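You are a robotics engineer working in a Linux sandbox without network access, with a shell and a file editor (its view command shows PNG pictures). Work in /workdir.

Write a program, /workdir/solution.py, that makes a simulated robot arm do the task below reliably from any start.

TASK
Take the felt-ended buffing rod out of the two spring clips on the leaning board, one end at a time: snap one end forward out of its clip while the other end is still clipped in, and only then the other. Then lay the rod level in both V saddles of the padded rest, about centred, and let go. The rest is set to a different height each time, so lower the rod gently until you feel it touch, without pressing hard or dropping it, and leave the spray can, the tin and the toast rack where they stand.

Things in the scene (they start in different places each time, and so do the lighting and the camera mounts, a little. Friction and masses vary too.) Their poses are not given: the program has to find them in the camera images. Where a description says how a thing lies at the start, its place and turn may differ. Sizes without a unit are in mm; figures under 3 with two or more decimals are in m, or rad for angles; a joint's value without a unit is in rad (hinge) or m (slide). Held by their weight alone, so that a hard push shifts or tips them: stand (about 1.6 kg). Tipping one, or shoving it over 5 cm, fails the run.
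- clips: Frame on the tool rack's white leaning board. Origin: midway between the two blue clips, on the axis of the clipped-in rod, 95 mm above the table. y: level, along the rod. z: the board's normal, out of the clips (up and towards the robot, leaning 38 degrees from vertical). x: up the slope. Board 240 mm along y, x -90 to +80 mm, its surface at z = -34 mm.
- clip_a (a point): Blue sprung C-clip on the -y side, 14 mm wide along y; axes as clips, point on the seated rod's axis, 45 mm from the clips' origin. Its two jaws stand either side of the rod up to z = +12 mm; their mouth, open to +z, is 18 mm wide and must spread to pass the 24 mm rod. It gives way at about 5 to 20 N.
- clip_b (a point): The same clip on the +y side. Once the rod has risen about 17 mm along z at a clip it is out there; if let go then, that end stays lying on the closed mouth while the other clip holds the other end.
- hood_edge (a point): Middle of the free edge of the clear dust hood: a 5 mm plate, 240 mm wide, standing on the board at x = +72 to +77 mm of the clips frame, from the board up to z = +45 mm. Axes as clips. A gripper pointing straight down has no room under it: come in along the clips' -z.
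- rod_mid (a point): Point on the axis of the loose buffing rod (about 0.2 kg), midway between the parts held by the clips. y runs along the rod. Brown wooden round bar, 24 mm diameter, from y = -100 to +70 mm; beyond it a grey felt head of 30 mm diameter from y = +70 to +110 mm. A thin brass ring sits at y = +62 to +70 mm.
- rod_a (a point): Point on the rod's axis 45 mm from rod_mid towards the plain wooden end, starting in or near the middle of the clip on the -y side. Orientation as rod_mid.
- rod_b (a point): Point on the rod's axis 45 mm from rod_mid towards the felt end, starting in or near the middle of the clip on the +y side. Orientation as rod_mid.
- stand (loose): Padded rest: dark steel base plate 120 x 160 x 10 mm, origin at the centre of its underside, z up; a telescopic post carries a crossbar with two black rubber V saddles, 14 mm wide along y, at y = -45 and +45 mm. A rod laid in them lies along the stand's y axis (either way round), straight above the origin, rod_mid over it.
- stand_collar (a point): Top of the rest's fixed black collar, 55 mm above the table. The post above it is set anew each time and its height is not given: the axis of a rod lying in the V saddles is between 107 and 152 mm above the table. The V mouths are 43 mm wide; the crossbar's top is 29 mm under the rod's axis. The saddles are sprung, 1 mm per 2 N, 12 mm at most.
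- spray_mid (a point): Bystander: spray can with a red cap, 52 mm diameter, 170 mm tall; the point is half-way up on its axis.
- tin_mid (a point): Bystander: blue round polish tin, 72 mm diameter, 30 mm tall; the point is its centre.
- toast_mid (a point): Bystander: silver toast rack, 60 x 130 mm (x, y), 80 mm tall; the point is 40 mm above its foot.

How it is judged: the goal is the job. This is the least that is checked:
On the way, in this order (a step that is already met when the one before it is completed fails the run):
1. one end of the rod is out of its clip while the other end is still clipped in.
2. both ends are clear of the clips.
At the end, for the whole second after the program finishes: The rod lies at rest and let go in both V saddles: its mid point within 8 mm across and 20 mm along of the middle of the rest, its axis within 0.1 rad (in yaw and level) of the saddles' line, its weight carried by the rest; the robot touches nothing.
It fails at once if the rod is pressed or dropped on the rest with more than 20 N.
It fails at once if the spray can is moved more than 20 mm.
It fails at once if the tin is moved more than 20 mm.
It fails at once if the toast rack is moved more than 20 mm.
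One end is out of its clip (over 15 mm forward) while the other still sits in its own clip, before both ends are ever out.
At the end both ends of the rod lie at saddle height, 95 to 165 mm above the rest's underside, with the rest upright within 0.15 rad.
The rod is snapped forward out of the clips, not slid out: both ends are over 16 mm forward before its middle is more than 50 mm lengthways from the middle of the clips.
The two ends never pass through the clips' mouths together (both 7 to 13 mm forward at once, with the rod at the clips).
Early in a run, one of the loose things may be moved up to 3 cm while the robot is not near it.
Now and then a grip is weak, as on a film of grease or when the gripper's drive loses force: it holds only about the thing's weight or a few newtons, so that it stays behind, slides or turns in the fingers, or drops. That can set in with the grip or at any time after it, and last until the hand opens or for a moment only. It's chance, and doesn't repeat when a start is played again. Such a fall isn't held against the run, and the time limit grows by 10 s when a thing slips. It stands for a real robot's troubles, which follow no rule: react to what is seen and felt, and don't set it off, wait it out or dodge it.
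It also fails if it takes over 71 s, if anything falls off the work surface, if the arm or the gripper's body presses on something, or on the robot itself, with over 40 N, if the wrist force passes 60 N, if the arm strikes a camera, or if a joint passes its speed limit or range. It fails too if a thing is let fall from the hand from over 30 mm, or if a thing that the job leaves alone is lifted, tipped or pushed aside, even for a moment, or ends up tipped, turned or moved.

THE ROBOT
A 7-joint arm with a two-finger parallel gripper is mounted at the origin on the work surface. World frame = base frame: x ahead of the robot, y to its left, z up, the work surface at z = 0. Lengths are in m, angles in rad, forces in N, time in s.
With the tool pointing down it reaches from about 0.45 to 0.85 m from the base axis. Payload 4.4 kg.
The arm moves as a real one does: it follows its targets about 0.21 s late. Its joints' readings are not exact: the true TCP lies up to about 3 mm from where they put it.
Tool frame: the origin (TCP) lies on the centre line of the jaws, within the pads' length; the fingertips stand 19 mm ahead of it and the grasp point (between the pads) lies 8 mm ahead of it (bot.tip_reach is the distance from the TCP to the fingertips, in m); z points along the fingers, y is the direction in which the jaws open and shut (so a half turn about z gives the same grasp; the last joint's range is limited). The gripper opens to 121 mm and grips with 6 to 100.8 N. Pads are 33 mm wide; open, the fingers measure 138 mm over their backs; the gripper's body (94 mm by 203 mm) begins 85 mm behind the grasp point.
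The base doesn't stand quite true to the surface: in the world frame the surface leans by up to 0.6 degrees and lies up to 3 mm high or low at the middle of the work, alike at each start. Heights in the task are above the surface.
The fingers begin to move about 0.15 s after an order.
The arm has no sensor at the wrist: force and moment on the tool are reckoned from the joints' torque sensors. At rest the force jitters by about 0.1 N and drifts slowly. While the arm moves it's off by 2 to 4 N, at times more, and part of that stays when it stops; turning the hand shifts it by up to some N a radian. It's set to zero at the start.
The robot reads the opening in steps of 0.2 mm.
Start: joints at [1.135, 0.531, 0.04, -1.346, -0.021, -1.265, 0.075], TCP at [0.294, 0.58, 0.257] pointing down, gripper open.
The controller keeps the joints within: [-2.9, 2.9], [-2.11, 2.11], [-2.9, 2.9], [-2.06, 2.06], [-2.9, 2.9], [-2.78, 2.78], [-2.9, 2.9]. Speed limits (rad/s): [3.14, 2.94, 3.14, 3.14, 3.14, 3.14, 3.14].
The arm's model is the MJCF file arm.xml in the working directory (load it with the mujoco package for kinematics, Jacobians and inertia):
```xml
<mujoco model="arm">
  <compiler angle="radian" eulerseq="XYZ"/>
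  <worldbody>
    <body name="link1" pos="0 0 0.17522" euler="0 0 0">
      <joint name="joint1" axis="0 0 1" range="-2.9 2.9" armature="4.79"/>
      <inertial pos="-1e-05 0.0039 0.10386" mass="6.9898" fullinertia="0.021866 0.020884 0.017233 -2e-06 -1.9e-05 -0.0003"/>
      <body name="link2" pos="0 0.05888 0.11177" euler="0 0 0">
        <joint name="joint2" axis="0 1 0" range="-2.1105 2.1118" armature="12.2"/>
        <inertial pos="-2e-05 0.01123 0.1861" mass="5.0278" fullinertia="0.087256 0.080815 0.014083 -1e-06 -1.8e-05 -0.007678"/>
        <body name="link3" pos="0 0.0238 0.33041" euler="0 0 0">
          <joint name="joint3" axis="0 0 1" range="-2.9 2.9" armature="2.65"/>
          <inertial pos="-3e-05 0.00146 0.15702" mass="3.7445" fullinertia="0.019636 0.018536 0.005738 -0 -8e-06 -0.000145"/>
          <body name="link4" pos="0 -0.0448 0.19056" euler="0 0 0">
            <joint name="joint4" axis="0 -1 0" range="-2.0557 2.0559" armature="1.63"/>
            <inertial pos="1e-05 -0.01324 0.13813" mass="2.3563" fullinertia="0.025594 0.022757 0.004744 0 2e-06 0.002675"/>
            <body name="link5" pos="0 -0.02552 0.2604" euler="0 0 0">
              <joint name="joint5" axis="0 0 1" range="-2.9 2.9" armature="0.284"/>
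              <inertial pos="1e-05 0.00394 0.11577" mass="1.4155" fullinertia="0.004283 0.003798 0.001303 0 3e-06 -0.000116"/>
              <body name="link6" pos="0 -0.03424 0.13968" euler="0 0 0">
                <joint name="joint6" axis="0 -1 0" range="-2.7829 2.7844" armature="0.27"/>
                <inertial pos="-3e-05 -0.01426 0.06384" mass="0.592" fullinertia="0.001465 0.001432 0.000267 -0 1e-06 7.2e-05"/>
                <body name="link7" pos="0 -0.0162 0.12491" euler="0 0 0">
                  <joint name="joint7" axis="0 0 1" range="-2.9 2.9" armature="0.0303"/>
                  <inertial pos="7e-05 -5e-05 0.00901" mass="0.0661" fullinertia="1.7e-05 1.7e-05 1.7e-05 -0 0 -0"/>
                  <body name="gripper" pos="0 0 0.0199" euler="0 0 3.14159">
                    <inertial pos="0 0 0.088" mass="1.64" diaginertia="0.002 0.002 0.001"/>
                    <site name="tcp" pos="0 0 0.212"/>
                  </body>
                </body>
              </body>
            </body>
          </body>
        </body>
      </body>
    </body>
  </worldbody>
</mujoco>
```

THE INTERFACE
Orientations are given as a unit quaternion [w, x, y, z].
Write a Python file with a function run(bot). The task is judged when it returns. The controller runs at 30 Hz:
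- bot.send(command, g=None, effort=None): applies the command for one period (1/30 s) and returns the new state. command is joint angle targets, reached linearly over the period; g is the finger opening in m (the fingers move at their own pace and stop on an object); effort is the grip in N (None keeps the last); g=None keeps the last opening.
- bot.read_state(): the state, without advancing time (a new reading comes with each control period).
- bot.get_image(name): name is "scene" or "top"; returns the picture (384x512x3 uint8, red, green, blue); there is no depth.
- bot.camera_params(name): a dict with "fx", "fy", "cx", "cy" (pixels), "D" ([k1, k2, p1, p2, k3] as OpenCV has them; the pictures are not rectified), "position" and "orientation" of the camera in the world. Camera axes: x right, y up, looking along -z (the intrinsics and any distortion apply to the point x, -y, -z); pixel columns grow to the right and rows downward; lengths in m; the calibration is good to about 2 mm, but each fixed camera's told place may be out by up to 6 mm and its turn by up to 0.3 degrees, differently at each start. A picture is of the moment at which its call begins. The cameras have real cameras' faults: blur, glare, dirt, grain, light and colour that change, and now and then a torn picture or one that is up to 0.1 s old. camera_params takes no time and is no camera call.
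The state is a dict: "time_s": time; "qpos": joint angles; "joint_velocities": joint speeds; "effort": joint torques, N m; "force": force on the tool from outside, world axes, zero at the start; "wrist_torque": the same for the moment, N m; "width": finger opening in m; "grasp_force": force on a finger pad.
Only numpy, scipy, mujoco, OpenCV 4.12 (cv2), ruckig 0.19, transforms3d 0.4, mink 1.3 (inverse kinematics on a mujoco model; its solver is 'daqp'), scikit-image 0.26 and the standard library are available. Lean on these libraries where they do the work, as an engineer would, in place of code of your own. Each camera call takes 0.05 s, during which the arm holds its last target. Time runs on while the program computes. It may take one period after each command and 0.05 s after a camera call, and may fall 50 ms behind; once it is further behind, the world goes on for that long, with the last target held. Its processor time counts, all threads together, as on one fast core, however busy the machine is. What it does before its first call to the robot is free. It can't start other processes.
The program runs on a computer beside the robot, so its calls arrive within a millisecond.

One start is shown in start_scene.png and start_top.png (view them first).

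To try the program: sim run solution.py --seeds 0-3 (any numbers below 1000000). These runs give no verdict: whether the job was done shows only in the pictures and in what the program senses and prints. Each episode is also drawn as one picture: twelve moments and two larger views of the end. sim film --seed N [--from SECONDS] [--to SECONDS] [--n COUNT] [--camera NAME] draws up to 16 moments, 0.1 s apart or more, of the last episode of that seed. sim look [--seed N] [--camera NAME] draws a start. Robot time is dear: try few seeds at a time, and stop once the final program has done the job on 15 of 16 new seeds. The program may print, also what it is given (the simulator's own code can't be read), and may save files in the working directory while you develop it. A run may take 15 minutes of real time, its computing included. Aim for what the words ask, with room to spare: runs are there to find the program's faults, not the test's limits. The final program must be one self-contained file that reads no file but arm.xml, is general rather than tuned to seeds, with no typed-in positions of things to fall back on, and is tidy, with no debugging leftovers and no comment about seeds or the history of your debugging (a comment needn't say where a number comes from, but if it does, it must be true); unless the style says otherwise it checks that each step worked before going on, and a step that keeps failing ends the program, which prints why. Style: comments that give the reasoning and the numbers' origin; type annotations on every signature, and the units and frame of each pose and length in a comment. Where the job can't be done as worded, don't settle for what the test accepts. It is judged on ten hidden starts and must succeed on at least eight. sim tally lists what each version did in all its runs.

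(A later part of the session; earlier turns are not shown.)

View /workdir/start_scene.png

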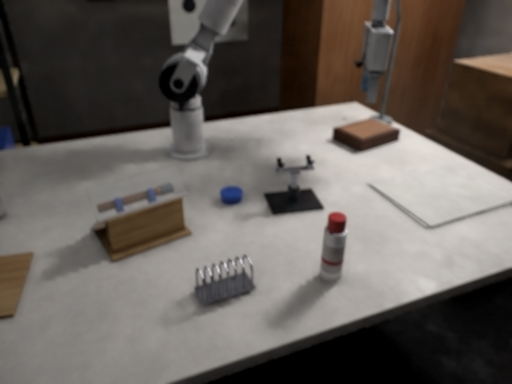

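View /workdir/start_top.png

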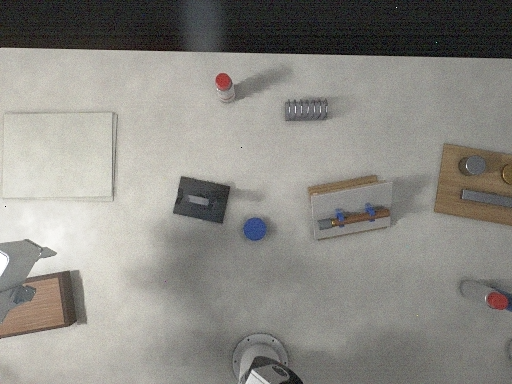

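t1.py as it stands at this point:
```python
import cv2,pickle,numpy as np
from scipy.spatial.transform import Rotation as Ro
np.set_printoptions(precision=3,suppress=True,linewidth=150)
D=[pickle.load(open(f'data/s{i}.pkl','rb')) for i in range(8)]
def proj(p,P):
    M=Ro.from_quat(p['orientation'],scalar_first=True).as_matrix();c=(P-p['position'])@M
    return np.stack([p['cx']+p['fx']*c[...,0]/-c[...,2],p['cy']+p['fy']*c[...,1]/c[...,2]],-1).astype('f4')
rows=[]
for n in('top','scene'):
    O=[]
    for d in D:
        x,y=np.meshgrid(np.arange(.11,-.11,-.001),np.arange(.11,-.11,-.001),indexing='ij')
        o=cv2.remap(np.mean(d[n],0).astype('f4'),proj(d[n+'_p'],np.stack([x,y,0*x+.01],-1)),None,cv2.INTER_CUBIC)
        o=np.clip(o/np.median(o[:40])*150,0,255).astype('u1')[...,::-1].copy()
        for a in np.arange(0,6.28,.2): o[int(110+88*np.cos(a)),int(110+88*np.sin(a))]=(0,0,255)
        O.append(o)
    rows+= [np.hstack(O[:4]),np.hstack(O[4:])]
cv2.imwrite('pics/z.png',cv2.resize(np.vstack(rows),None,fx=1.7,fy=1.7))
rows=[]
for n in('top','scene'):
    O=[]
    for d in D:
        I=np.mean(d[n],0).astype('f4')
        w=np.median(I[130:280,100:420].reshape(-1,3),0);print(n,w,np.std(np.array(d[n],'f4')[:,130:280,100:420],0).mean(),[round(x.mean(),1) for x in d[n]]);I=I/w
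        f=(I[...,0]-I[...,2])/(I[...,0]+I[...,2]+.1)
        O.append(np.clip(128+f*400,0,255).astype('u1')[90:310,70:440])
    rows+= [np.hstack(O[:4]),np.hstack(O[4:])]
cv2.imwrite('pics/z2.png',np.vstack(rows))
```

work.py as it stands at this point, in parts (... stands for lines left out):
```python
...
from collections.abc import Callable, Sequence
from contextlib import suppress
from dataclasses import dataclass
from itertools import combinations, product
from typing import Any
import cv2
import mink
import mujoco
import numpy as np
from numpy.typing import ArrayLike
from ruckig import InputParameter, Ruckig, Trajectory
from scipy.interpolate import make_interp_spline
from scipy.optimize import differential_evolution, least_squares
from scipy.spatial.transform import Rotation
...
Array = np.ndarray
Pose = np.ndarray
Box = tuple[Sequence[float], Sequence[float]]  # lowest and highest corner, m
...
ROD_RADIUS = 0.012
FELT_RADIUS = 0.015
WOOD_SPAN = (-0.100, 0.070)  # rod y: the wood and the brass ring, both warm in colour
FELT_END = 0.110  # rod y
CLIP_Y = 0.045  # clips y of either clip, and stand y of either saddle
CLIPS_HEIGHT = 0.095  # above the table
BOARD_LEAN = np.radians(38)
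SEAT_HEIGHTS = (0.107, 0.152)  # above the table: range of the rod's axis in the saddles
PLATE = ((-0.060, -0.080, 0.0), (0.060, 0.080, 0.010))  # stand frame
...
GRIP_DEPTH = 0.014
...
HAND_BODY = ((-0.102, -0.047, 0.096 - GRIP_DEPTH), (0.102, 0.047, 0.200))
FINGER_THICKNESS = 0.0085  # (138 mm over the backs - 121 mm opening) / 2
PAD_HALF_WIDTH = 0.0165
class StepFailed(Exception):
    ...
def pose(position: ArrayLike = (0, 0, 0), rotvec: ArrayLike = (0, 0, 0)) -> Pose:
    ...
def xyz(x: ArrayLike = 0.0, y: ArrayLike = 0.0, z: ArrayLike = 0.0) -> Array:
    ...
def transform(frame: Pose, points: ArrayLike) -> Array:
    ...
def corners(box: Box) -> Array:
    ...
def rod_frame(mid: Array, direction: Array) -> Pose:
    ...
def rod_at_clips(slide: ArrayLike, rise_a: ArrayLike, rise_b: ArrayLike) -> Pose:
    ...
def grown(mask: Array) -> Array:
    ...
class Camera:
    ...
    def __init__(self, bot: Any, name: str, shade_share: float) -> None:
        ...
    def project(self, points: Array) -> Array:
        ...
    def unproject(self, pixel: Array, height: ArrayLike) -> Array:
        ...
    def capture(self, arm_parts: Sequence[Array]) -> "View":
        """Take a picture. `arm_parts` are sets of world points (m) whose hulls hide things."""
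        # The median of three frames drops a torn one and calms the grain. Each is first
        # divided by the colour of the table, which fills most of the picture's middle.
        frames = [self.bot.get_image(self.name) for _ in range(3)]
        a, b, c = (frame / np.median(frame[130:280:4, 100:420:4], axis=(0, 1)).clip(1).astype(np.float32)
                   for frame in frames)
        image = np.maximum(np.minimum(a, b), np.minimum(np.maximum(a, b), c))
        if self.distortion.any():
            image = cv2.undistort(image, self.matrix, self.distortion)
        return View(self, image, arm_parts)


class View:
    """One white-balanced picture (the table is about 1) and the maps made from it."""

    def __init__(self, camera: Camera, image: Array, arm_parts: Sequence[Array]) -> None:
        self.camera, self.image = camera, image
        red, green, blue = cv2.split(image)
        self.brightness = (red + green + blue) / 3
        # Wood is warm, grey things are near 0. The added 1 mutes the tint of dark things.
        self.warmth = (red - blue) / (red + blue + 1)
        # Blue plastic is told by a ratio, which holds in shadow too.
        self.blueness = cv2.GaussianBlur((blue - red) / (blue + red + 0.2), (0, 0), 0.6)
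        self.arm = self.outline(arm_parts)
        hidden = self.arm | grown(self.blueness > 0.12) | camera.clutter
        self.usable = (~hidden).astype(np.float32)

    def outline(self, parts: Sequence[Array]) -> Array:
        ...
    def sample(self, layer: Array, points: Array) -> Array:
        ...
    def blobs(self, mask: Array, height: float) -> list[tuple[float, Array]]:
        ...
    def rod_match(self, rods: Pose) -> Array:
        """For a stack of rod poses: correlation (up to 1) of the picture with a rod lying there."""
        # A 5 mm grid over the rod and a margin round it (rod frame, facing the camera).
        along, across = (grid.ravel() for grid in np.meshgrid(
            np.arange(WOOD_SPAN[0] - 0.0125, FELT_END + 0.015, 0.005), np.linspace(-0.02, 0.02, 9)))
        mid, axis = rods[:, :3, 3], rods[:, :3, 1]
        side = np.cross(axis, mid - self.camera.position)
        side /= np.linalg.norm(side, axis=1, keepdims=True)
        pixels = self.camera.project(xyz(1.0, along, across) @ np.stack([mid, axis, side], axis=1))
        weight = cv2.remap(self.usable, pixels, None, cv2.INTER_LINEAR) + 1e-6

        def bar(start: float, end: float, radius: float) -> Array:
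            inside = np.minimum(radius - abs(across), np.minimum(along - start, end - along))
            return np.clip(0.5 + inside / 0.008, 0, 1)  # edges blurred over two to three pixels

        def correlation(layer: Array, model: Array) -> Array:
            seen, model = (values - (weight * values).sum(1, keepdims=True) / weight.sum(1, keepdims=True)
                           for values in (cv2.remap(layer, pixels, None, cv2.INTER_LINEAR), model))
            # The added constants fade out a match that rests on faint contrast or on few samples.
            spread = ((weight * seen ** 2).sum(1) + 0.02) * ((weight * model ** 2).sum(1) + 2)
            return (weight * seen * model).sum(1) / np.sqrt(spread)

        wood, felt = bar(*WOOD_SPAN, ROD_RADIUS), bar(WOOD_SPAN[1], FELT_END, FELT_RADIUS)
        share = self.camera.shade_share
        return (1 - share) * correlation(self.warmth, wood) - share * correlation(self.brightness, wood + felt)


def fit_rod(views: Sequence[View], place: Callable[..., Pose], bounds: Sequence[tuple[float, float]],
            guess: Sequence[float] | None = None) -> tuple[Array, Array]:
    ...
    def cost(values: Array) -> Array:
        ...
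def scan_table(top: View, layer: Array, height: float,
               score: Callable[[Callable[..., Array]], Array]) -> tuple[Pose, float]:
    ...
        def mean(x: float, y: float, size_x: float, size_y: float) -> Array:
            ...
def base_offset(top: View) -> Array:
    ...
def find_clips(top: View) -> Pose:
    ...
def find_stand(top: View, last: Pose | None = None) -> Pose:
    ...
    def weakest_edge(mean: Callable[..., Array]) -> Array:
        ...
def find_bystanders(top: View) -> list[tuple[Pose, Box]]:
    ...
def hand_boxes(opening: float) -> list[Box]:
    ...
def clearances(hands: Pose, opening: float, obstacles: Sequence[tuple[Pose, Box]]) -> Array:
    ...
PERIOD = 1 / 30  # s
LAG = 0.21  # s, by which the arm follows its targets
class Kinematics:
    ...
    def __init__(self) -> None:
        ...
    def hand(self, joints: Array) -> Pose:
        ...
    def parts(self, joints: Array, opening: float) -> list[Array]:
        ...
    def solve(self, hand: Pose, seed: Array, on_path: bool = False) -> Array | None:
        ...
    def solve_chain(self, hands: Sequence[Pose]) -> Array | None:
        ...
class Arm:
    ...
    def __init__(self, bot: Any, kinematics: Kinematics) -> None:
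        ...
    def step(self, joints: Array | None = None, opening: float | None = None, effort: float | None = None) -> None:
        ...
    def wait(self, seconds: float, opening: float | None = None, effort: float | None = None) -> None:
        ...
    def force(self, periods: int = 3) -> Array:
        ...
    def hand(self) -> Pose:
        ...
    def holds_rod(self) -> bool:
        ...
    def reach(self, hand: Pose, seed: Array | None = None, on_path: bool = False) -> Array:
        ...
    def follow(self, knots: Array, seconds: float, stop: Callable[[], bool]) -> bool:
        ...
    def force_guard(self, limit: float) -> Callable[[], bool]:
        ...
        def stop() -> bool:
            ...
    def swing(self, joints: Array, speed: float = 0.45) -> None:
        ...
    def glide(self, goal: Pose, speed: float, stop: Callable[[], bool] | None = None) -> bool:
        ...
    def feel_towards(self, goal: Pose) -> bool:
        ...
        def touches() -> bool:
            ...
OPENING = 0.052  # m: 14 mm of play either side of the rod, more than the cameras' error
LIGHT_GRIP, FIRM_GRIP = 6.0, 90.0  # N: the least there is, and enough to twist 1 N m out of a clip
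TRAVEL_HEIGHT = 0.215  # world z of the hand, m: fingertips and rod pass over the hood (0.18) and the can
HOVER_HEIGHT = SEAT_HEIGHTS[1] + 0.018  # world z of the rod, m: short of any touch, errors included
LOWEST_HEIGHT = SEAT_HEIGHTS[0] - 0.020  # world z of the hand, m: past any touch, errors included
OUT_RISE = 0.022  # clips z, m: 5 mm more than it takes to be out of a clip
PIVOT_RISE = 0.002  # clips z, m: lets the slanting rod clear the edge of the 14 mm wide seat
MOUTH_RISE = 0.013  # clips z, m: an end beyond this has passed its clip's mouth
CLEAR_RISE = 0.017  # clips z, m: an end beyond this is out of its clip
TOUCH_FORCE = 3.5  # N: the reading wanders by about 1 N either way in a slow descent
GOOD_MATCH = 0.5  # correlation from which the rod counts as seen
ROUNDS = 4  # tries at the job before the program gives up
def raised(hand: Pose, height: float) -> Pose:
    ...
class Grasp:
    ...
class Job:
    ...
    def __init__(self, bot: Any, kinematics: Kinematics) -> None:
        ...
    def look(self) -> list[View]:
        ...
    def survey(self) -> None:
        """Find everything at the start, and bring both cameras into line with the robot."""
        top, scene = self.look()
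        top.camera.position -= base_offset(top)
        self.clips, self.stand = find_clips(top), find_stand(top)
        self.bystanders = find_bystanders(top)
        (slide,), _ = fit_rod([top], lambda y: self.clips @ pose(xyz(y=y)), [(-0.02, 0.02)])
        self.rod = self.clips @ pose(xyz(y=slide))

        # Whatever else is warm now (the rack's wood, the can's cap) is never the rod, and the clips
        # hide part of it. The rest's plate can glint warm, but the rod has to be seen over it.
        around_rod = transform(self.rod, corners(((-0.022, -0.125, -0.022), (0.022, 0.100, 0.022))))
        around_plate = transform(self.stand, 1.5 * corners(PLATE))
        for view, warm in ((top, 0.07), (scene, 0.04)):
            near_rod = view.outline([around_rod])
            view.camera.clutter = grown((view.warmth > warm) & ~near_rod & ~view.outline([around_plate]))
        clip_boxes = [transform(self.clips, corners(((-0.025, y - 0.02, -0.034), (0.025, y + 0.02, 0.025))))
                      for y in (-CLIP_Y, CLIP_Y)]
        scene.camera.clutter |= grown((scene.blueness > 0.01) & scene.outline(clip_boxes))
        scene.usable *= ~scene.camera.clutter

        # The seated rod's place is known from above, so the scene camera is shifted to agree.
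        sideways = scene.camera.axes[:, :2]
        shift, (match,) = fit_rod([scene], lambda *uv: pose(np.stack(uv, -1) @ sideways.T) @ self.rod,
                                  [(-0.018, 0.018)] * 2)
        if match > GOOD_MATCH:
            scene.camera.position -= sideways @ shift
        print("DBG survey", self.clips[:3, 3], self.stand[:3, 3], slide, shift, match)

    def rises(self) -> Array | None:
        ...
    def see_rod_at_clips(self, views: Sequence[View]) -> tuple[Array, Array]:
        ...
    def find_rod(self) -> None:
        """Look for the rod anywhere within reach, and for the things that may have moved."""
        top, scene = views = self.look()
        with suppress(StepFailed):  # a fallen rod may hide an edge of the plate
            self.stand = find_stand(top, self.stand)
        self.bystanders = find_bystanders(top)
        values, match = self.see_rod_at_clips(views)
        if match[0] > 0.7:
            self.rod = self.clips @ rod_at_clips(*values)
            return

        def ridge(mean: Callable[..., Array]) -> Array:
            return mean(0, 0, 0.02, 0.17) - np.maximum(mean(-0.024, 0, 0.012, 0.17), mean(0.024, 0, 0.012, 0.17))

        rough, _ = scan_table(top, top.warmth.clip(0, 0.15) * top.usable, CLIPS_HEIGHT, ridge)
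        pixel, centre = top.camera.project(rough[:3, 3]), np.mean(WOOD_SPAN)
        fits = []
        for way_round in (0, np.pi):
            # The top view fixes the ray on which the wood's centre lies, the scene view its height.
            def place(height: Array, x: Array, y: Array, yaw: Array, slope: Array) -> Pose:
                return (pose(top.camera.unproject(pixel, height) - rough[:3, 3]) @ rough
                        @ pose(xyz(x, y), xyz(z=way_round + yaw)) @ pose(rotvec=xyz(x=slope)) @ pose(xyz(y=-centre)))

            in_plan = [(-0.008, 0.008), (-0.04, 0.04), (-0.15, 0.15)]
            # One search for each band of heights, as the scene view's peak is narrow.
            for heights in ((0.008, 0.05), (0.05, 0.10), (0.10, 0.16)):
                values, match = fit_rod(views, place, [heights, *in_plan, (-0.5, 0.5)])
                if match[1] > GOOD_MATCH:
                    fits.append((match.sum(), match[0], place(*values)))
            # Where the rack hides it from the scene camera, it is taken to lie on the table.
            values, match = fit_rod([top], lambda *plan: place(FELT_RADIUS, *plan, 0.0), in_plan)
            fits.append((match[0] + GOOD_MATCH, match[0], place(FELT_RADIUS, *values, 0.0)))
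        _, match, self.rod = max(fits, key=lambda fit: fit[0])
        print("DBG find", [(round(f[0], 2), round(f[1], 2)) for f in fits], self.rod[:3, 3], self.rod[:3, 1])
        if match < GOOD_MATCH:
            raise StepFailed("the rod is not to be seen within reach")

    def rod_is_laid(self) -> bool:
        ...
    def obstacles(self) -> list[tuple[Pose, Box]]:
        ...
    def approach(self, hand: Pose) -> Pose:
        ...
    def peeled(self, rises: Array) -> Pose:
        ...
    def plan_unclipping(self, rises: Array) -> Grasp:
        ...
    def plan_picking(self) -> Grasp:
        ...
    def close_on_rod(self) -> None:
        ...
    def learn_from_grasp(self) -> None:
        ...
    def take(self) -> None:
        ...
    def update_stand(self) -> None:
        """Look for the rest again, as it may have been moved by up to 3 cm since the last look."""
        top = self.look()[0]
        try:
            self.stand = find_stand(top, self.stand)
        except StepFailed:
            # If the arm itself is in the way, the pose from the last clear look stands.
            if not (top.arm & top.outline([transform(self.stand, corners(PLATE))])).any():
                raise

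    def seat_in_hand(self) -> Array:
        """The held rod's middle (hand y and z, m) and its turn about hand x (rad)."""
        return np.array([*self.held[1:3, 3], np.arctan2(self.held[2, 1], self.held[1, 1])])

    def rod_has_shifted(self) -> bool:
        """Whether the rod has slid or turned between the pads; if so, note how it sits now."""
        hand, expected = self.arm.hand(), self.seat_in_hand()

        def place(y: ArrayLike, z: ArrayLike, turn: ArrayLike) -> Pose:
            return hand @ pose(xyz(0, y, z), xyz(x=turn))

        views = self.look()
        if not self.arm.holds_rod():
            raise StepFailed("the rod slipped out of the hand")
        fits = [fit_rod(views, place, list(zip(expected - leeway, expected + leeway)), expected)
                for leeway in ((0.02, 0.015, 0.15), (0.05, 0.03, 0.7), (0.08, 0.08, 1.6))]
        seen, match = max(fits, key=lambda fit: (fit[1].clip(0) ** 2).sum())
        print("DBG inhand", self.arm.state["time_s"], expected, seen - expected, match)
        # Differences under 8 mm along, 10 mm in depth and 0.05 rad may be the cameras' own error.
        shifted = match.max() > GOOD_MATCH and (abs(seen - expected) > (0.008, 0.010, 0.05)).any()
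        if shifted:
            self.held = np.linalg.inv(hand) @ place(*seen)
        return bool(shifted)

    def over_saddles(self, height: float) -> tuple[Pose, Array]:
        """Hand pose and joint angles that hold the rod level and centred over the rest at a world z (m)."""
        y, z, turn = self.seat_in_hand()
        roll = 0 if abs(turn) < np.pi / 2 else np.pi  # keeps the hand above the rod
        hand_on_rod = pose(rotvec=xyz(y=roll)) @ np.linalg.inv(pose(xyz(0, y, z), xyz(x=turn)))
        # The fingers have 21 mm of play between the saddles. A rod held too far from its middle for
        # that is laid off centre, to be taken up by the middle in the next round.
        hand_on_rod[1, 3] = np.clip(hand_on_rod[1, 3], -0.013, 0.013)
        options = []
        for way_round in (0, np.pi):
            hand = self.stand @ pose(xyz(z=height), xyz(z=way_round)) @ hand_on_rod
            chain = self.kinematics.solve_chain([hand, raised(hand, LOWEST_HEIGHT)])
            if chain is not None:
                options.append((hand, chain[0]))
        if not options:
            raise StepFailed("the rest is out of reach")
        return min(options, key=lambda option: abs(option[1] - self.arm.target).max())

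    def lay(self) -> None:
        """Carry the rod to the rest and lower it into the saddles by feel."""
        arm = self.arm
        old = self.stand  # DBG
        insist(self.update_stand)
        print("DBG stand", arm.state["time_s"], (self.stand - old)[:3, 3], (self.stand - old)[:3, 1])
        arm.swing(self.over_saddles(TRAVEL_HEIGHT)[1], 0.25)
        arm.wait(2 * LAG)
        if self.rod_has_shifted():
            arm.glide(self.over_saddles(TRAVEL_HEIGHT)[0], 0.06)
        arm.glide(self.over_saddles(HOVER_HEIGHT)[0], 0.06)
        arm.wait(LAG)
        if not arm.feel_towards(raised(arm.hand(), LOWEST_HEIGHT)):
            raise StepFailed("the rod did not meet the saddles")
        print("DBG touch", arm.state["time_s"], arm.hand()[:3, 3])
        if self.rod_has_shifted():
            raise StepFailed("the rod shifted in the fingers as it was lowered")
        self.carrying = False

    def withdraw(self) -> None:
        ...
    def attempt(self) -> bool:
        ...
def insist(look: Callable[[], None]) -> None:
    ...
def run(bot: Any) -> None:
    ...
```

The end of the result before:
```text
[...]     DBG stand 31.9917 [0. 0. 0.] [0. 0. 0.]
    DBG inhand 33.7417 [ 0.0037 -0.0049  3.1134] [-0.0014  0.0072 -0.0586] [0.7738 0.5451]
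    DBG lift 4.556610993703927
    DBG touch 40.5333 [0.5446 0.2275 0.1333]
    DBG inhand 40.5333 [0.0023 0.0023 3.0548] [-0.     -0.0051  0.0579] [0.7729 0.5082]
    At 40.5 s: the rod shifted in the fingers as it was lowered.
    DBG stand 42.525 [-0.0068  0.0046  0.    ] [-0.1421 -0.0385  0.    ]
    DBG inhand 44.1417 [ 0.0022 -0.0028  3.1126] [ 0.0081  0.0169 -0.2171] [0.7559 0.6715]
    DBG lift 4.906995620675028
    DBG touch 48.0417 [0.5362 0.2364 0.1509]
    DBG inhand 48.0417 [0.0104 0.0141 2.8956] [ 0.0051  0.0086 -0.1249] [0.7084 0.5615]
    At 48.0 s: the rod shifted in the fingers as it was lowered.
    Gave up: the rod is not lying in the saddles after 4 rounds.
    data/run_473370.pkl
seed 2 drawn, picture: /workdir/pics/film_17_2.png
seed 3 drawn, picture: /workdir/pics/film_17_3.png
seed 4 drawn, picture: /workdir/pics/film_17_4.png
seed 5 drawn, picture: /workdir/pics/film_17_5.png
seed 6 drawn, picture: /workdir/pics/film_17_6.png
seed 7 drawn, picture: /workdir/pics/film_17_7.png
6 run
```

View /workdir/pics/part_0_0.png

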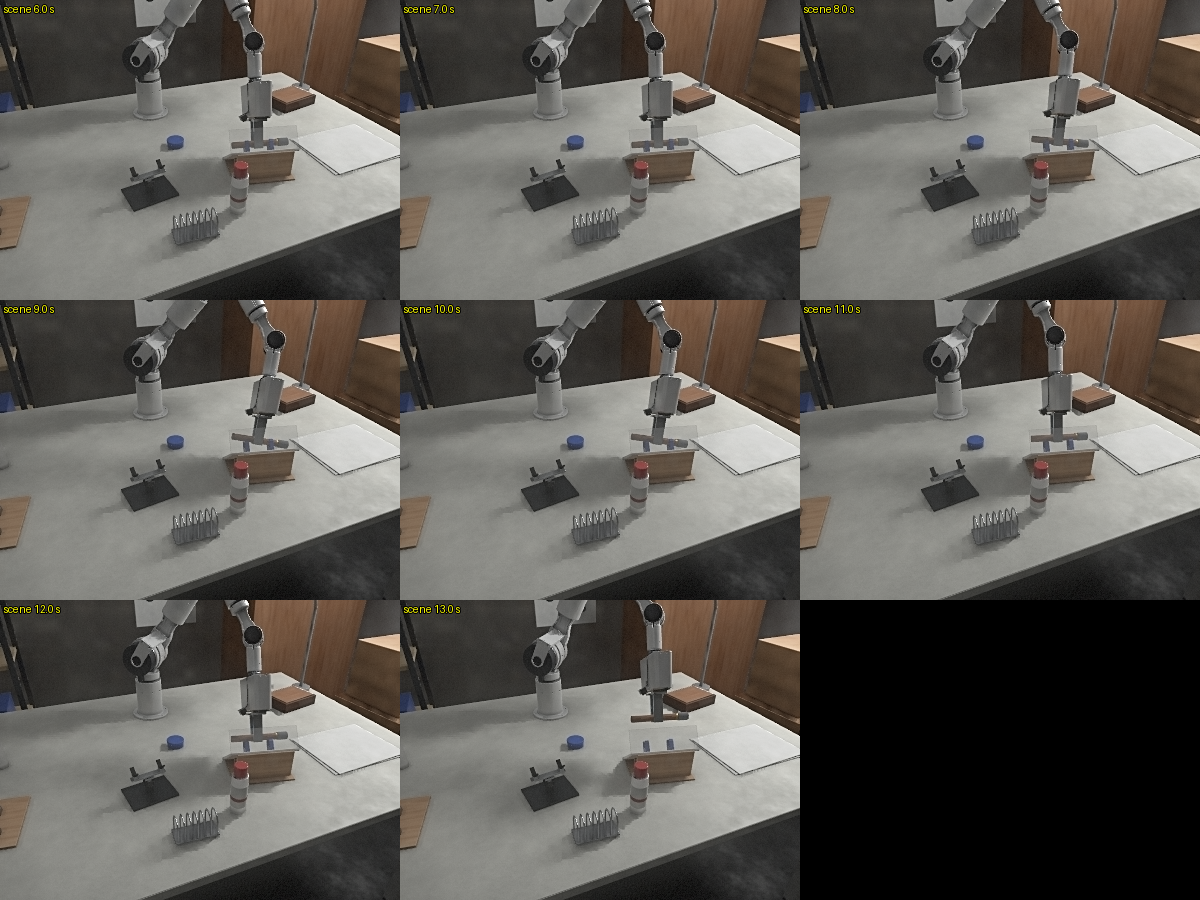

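```bash
cd /workdir; cat > rp.py <<'E'
import pickle
from work import *
np.set_printoptions(precision=4,suppress=True,linewidth=170,legacy='1.25')
class B:
    def __init__(s,n):s.d=pickle.load(open(f'data/run_{n}.pkl','rb'));s.i=0
    def camera_params(s,n):return s.d[n+'_p']
    def get_image(s,n):x=s.d['I'][s.i];s.i+=1;assert x[0]==n;return x[2]
    def read_state(s):return s.d['I'][s.i][1]
K=Kinematics()
def load(n):
    b=B(n);j=Job(b,K);j.survey();return j,len(b.d['I'])//6
def seek(j,k):
    b=j.arm.bot;b.i=6*k;j.arm.state=b.read_state();j.arm.target=j.arm.state['qpos']
def panel(v,c,w=60,h=45,k=3):
    c=np.rint(v.camera.project(c)).astype(int);sl=np.s_[c[1]-h:c[1]+h,c[0]-w:c[0]+w]
    g=lambda a:np.repeat(a[...,None],3,2)
    return cv2.resize(np.clip(np.hstack([v.image[sl][...,::-1]*150,g(v.warmth[sl]*600+100),g(v.usable[sl]*200)]),0,255).astype('u1'),None,fx=k,fy=k)
E
python - <<'E'
from rp import *
j,n=load(473370);O=[]
for k in (4,5,7,10):
    seek(j,k);v=j.look();c=j.arm.hand()[:3,3];O.append(np.hstack([panel(v[1],c),panel(v[0],c,45)]))
cv2.imwrite('pics/z.png',np.vstack(O))
E
```

View /workdir/pics/z.png

```text
DBG survey [ 0.5251 -0.1962  0.095 ] [0.5544 0.2331 0.    ] -0.0032611418077287202 [ 0.0043 -0.0025] 0.9037534314743201
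```

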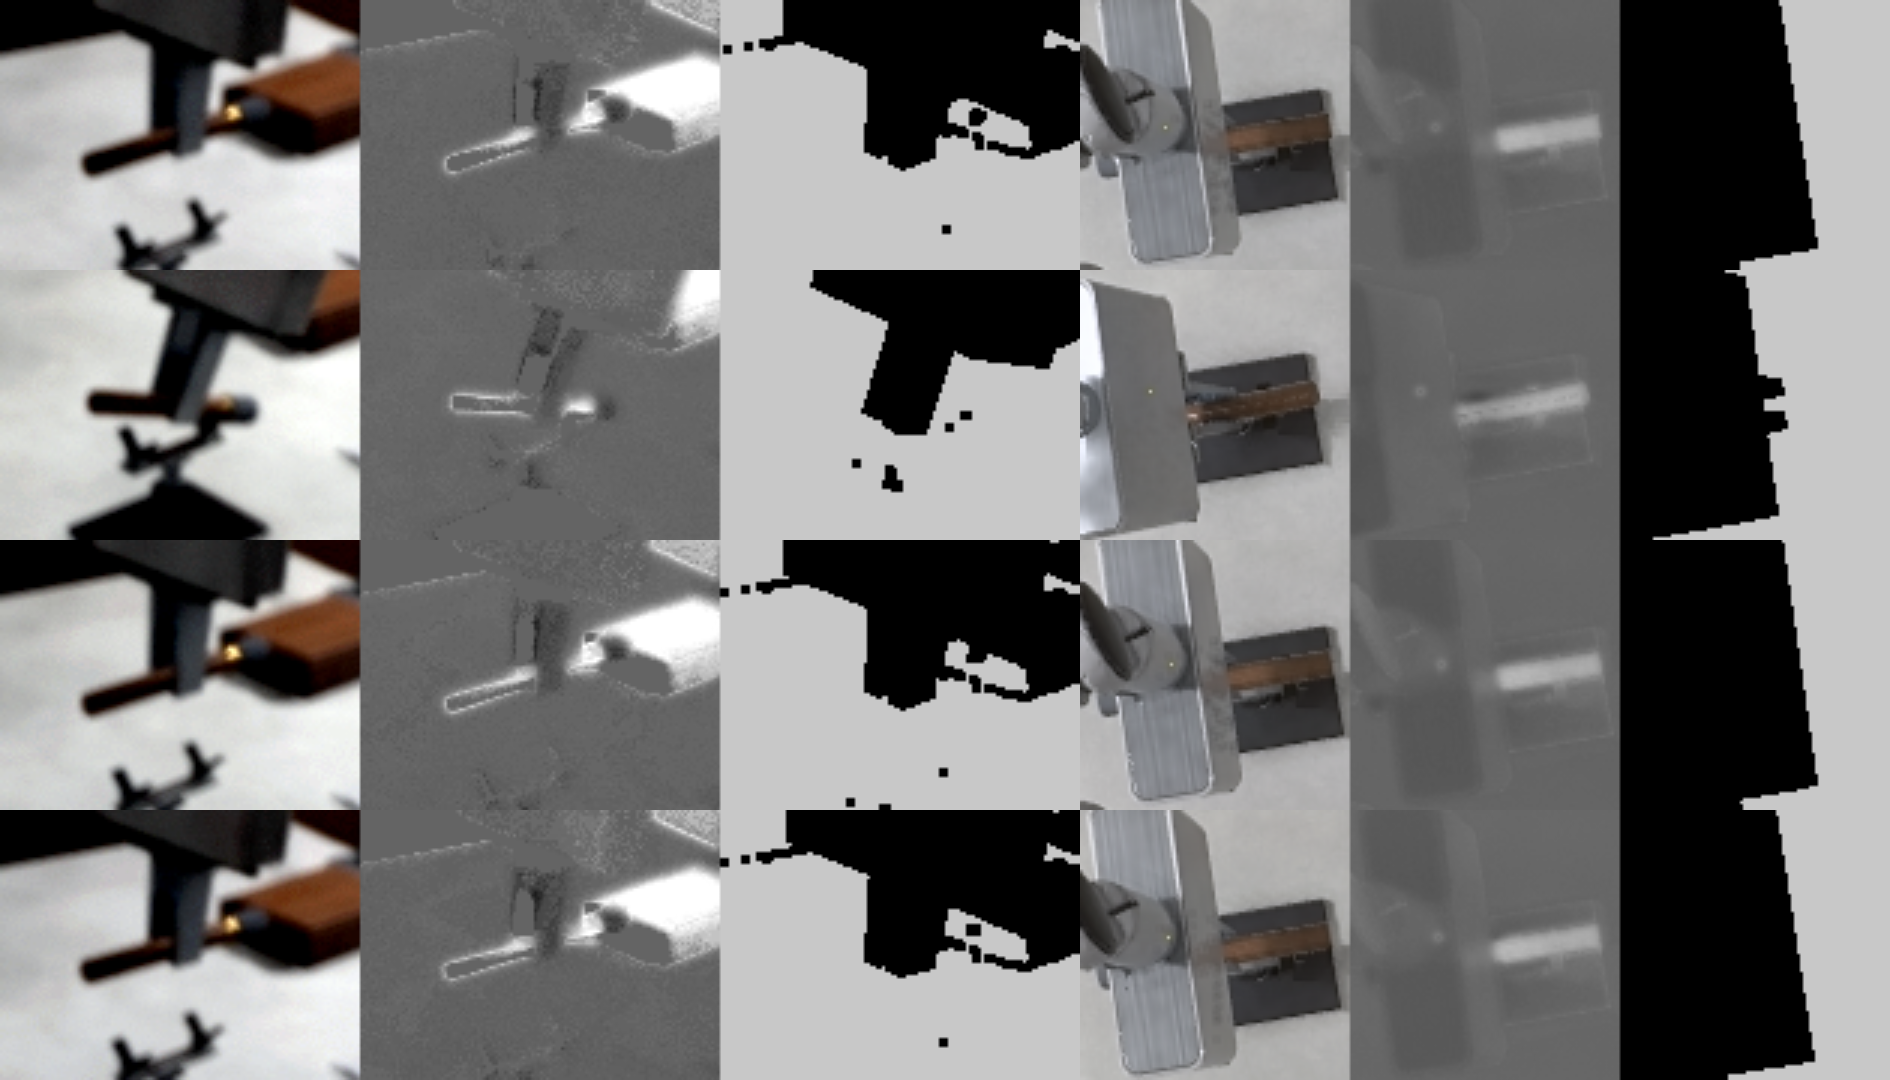

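```bash
cd /workdir; python - <<'E'
s=open('work.py').read()
def rep(a,b):
    global s
    assert s.count(a)==1,(s.count(a),a)
    s=s.replace(a,b)
def between(a,b,c):
    global s
    i=s.index(a);j=s.index(b,i);s=s[:i]+c+s[j:]
between("        a, b, c = (frame /","        image = np.max",'''        whites = np.float32([np.median(frame[130:280:4, 100:420:4], axis=(0, 1)).clip(1) for frame in frames])
        a, b, c = (frame / white for frame, white in zip(frames, whites))
''')
rep("        return View(self, image, arm_parts)","""        # An underexposed picture turns the wood black, so there the outline has to count for more.
        return View(self, image, arm_parts, self.shade_share * np.interp(whites.mean(), (50, 100), (1.8, 1)))""")
rep("arm_parts: Sequence[Array]) -> None:\n        self.camera, self.image = camera, image","arm_parts: Sequence[Array], shade_share: float) -> None:\n        self.camera, self.image, self.shade_share = camera, image, shade_share")
rep("share = self.camera.shade_share","share = self.shade_share")
between("        # Whatever else is warm now","        clip_boxes",'''        # Whatever else is warm now (the rack's wood, the can's cap), or dark in the scene view, could be
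        # taken for the rod and is masked from here on, as are the clips. The rest's plate can glint
        # warm too, but the rod has to be seen over it.
        around_rod = transform(self.rod, corners(((-0.022, -0.125, -0.022), (0.022, 0.135, 0.022))))
        around_plate = transform(self.stand, 1.5 * corners(PLATE))
        for view, rod_like in ((top, top.warmth > 0.07), (scene, (scene.warmth > 0.04) | (scene.brightness < 0.45))):
            view.camera.clutter = grown(rod_like & ~view.outline([around_rod, around_plate]))
''')
between("        try:\n            self.stand = find_stand(top, self.stand)\n        except","    def seat_in_hand",'''        hidden = top.arm[top.outline([transform(self.stand, corners(PLATE))])].mean()
        print("DBG hidden", hidden)
        if hidden < 0.15:  # with the arm over the rest, the last clear look is the better one
            self.stand = find_stand(top, self.stand)

''')
between("        fits = [fit_rod(views, place, list(zip(exp","    def over_saddles",'''        # The first leeway (m, m, rad) covers the cameras' own error: a fit within it means "not shifted".
        # A fit from the wider searches is believed only if it is clearly better than that.
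        unshifted, *others = [fit_rod(views, place, list(zip(expected - leeway, expected + leeway)), expected)
                              for leeway in ((0.008, 0.008, 0.04), (0.05, 0.03, 0.6), (0.08, 0.08, 1.6))]
        seen, match = max(others, key=lambda fit: fit[1].clip(0).sum())
        print("DBG inhand", self.arm.state["time_s"], expected, unshifted[0] - expected, unshifted[1], seen - expected, match)
        shifted = match[1] > max(GOOD_MATCH, unshifted[1][1] + 0.12)
        if shifted:
            self.held = np.linalg.inv(hand) @ place(*seen)
        return bool(shifted)

''')
rep("key=lambda fit: fit[1].clip(0).sum())","key=lambda fit: fit[1][1])  # only the scene view shows the turn")
rep('''        if self.rod_has_shifted():
            raise StepFailed("the rod shifted in the fingers as it was lowered")
''','''        if self.rod_has_shifted():
            # Up to 0.15 rad of slope settles softly, and the rod's weight must lie between the saddles.
            rod = np.linalg.inv(self.stand) @ arm.hand() @ self.held
            if abs(rod[2, 1]) > 0.15 or abs(rod[1, 3]) > 0.025:
                raise StepFailed("the rod shifted in the fingers as it was lowered")
''')
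open('work.py','w').write(s)
E
python - <<'E' | grep -v survey
from rp import *
for n in (494086,476554,487977,501005,477606,486518,513682,473370):
    j,m=load(n);s0=j.stand;out=[]
    for k in range(1,m):
        seek(j,k);top=j.look()[0];h=top.arm[top.outline([transform(j.stand, corners(PLATE))])].mean()
        out.append('%.1fs h%.2f %s'%(j.arm.state['time_s'],h,'%.0f'%(1e3*np.linalg.norm((find_stand(top)-s0)[:3,3])) if h<.15 else '-'))
    print(n,out)
    # force wander in free descent
    L=j.arm.bot.d['L'];z=np.array([K.hand(s['cmd'])[2,3] for s in L]);F=np.array([s['force'][2] for s in L]);v=np.gradient(z)*30
    idx=np.where((v<-.007)&(v>-.011)&(np.array([s['width'] for s in L])<.03))[0]
    seg=max(np.split(idx,np.where(np.diff(idx)>1)[0]+1),key=len)[:-14];f=np.convolve(F[seg],np.ones(3)/3,'valid');print('   wander',len(f),f.std().round(2),(f.max()-np.median(f)).round(2))
j,m=load(473370)
for c in j.cameras:c.position+=[.0043,-.0006,0]
for k in range(4,m):
    seek(j,k);j.held=pose(xyz(0,.0033,-.0015),xyz(x=np.pi));print(j.rod_has_shifted())
for n,k,h in((473370,4,np.pi),(487977,4,0),(501005,4,np.pi)):
  j,m=load(n)
  for e in ((0,0,.1),(0,0,.2),(.02,0,0),(.01,-.01,-.5),(0,0,1.2)):
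    seek(j,k);j.held=pose(xyz(0,*e[:2]),xyz(x=h+e[2]));print(n,e,j.rod_has_shifted(),j.seat_in_hand())
E
```

```text
494086 ['9.0s h0.00 17', '11.7s h0.00 17', '13.6s h0.00 17', '16.9s h0.90 -', '32.7s h0.00 17']
   wander 223 0.71 2.13
476554 ['10.4s h0.00 25', '15.7s h0.00 25', '25.9s h0.00 25', '28.5s h0.00 25', '30.4s h0.00 25', '33.9s h0.52 -', '43.6s h0.00 24']
   wander 68 0.46 1.18
487977 ['8.7s h0.00 18', '11.2s h0.00 18', '13.2s h0.00 18', '16.3s h0.98 -', '22.5s h1.00 -', '27.5s h0.00 18']
   wander 93 0.54 1.35
501005 ['9.9s h0.00 23', '12.5s h0.00 23', '14.4s h0.00 22', '17.6s h0.65 -', '23.9s h0.70 -', '28.9s h0.00 22']
   wander 96 0.62 1.26
477606 ['9.0s h0.00 20', '13.3s h0.00 20', '22.2s h0.00 20', '24.8s h0.00 20', '26.7s h0.00 20', '30.0s h0.69 -', '35.5s h0.78 -', '40.7s h0.00 20']
   wander 71 0.63 0.92
486518 ['11.2s h0.00 28', '13.7s h0.00 28', '15.6s h0.00 28', '18.9s h0.53 -', '23.3s h0.59 -', '28.5s h0.00 28']
   wander 37 0.7 1.3
513682 ['9.9s h0.00 24', '12.4s h0.00 24', '14.3s h0.00 24', '17.5s h0.95 -', '22.1s h0.97 -', '27.4s h0.00 24']
   wander 46 0.7 1.19
473370 ['11.1s h0.00 16', '13.6s h0.00 16', '15.5s h0.00 16', '18.7s h0.57 -', '22.6s h0.48 -', '24.5s h0.40 -', '26.2s h0.54 -', '30.2s h0.47 -', '32.0s h0.39 -', '33.8s h0.53 -', '40.6s h0.61 -', '42.6s h0.52 -', '44.2s h0.53 -', '48.1s h0.44 -']
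   wander 91 0.68 1.42
DBG inhand 18.6583 [ 0.0033 -0.0015  3.1416] [ 0.0056 -0.0005 -0.0034] [0.7442 0.8937] [ 0.0056 -0.0005 -0.0021] [0.7441 0.8941]
False
DBG inhand 22.6333 [ 0.0033 -0.0015  3.1416] [ 0.0058 -0.0019  0.0011] [0.765  0.8003] [ 0.0059 -0.0019  0.0017] [0.7642 0.8005]
False
DBG inhand 24.5083 [ 0.0033 -0.0015  3.1416] [ 0.0069 -0.0005 -0.0123] [0.7704 0.8511] [ 0.0067 -0.0002 -0.0112] [0.771  0.8506]
False
DBG inhand 26.2083 [ 0.0033 -0.0015  3.1416] [ 0.0055  0.001  -0.0235] [0.7434 0.906 ] [ 0.0058  0.0006 -0.0187] [0.7416 0.907 ]
False
DBG inhand 30.1583 [ 0.0033 -0.0015  3.1416] [ 0.0068 -0.0021  0.0062] [0.7598 0.7861] [ 0.0067 -0.002   0.0062] [0.7599 0.7855]
False
DBG inhand 32.0417 [ 0.0033 -0.0015  3.1416] [ 0.0078  0.0006 -0.0241] [0.7748 0.8554] [ 0.0078  0.0005 -0.0261] [0.7751 0.8549]
False
DBG inhand 33.7917 [ 0.0033 -0.0015  3.1416] [ 0.0042 -0.0005 -0.0045] [0.7631 0.8839] [ 0.0041  0.0003 -0.0183] [0.7636 0.8837]
False
DBG inhand 40.5833 [ 0.0033 -0.0015  3.1416] [ 0.0007  0.0004 -0.0358] [0.7729 0.6725] [ 0.0056  0.0197 -0.2918] [0.7683 0.6903]
False
DBG inhand 42.575 [ 0.0033 -0.0015  3.1416] [ 0.0059  0.0015 -0.0169] [0.7446 0.8912] [ 0.0059  0.0013 -0.0185] [0.7448 0.8914]
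False
DBG inhand 44.1917 [ 0.0033 -0.0015  3.1416] [ 0.0064  0.0014 -0.0345] [0.7541 0.8765] [ 0.0063 -0.0007 -0.0049] [0.7558 0.8768]
False
DBG inhand 48.0917 [ 0.0033 -0.0015  3.1416] [ 0.008  -0.0008 -0.0159] [0.728  0.7527] [ 0.008  -0.0009 -0.0134] [0.7278 0.7529]
False
DBG inhand 18.6583 [ 0.      0.     -3.0416] [ 0.008  -0.0032 -0.0398] [0.5414 0.8309] [ 0.0099  0.     -0.1026] [0.5304 0.8904]
473370 (0, 0, 0.1) False [ 0.      0.     -3.0416]
DBG inhand 18.6583 [ 0.      0.     -2.9416] [ 0.008 -0.008 -0.04 ] [0.537  0.5944] [ 0.0101  0.0001 -0.2024] [0.5278 0.8916]
473370 (0, 0, 0.2) True [0.0101 0.0001 3.1392]
DBG inhand 18.6583 [0.02   0.     3.1416] [-0.008   0.      0.0029] [0.5093 0.8986] [-0.0103  0.0005 -0.0065] [0.5316 0.8897]
473370 (0.02, 0, 0) False [0.02   0.     3.1416]
DBG inhand 18.6583 [ 0.01   -0.01    2.6416] [ 0.0005 -0.008  -0.04  ] [ 0.7933 -0.2293] [-0.      0.0103  0.4976] [0.5286 0.8913]
473370 (0.01, -0.01, -0.5) True [0.01   0.0003 3.1392]
DBG inhand 18.6583 [ 0.      0.     -1.9416] [ 0.0025 -0.008   0.0252] [0.    0.206] [ 0.032  -0.03   -0.4862] [0.5329 0.1776]
473370 (0, 0, 1.2) False [ 0.      0.     -1.9416]
DBG inhand 16.2917 [0.  0.  0.1] [ 0.0023 -0.001  -0.04  ] [0.0876 0.7786] [ 0.0015 -0.0009 -0.1009] [0.087  0.8555]
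487977 (0, 0, 0.1) False [0.  0.  0.1]
DBG inhand 16.2917 [0.  0.  0.2] [ 0.0022 -0.0007 -0.04  ] [0.0877 0.4535] [ 0.0015 -0.0008 -0.2007] [0.0871 0.8556]
487977 (0, 0, 0.2) True [ 0.0015 -0.0008 -0.0007]
DBG inhand 16.2917 [0.02 0.   0.  ] [-0.008  -0.0008 -0.0028] [0.0372 0.7866] [-0.0185 -0.0008 -0.0007] [0.0872 0.8558]
487977 (0.02, 0, 0) False [0.02 0.   0.  ]
DBG inhand 16.2917 [ 0.01 -0.01 -0.5 ] [-0.008 -0.008  0.04 ] [0.0542 0.1569] [-0.0084  0.0093  0.4977] [0.0871 0.8556]
487977 (0.01, -0.01, -0.5) True [ 0.0016 -0.0007 -0.0023]
DBG inhand 16.2917 [0.  0.  1.2] [ 0.0073 -0.0078  0.0394] [ 0.    -0.293] [ 0.0015 -0.0007 -1.2   ] [0.0872 0.8555]
487977 (0, 0, 1.2) True [ 0.0015 -0.0007 -0.    ]
DBG inhand 17.55 [ 0.      0.     -3.0416] [ 0.0046 -0.0029 -0.0397] [0.7792 0.8222] [ 0.004  -0.0018 -0.0948] [0.78   0.8792]
501005 (0, 0, 0.1) False [ 0.      0.     -3.0416]
DBG inhand 17.55 [ 0.      0.     -2.9416] [ 0.0045 -0.0062 -0.04  ] [0.7808 0.5086] [ 0.004  -0.0022 -0.1935] [0.78   0.8793]
501005 (0, 0, 0.2) True [ 0.004  -0.0022 -3.1351]
DBG inhand 17.55 [0.02   0.     3.1416] [-0.008  -0.002   0.0065] [0.6884 0.8482] [-0.0159 -0.002   0.0075] [0.7796 0.8797]
501005 (0.02, 0, 0) False [0.02   0.     3.1416]
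DBG inhand 17.55 [ 0.01   -0.01    2.6416] [0.0005 0.0079 0.0393] [ 0.7771 -0.1667] [-0.0059  0.0077  0.5082] [0.78   0.8795]
501005 (0.01, -0.01, -0.5) True [ 0.0041 -0.0023 -3.1334]
DBG inhand 17.55 [ 0.      0.     -1.9416] [ 0.008  -0.0079 -0.0087] [ 0.     -0.2078] [ 0.0041 -0.0021 -1.1937] [0.7794 0.8798]
501005 (0, 0, 1.2) True [ 0.0041 -0.0021 -3.1353]
```

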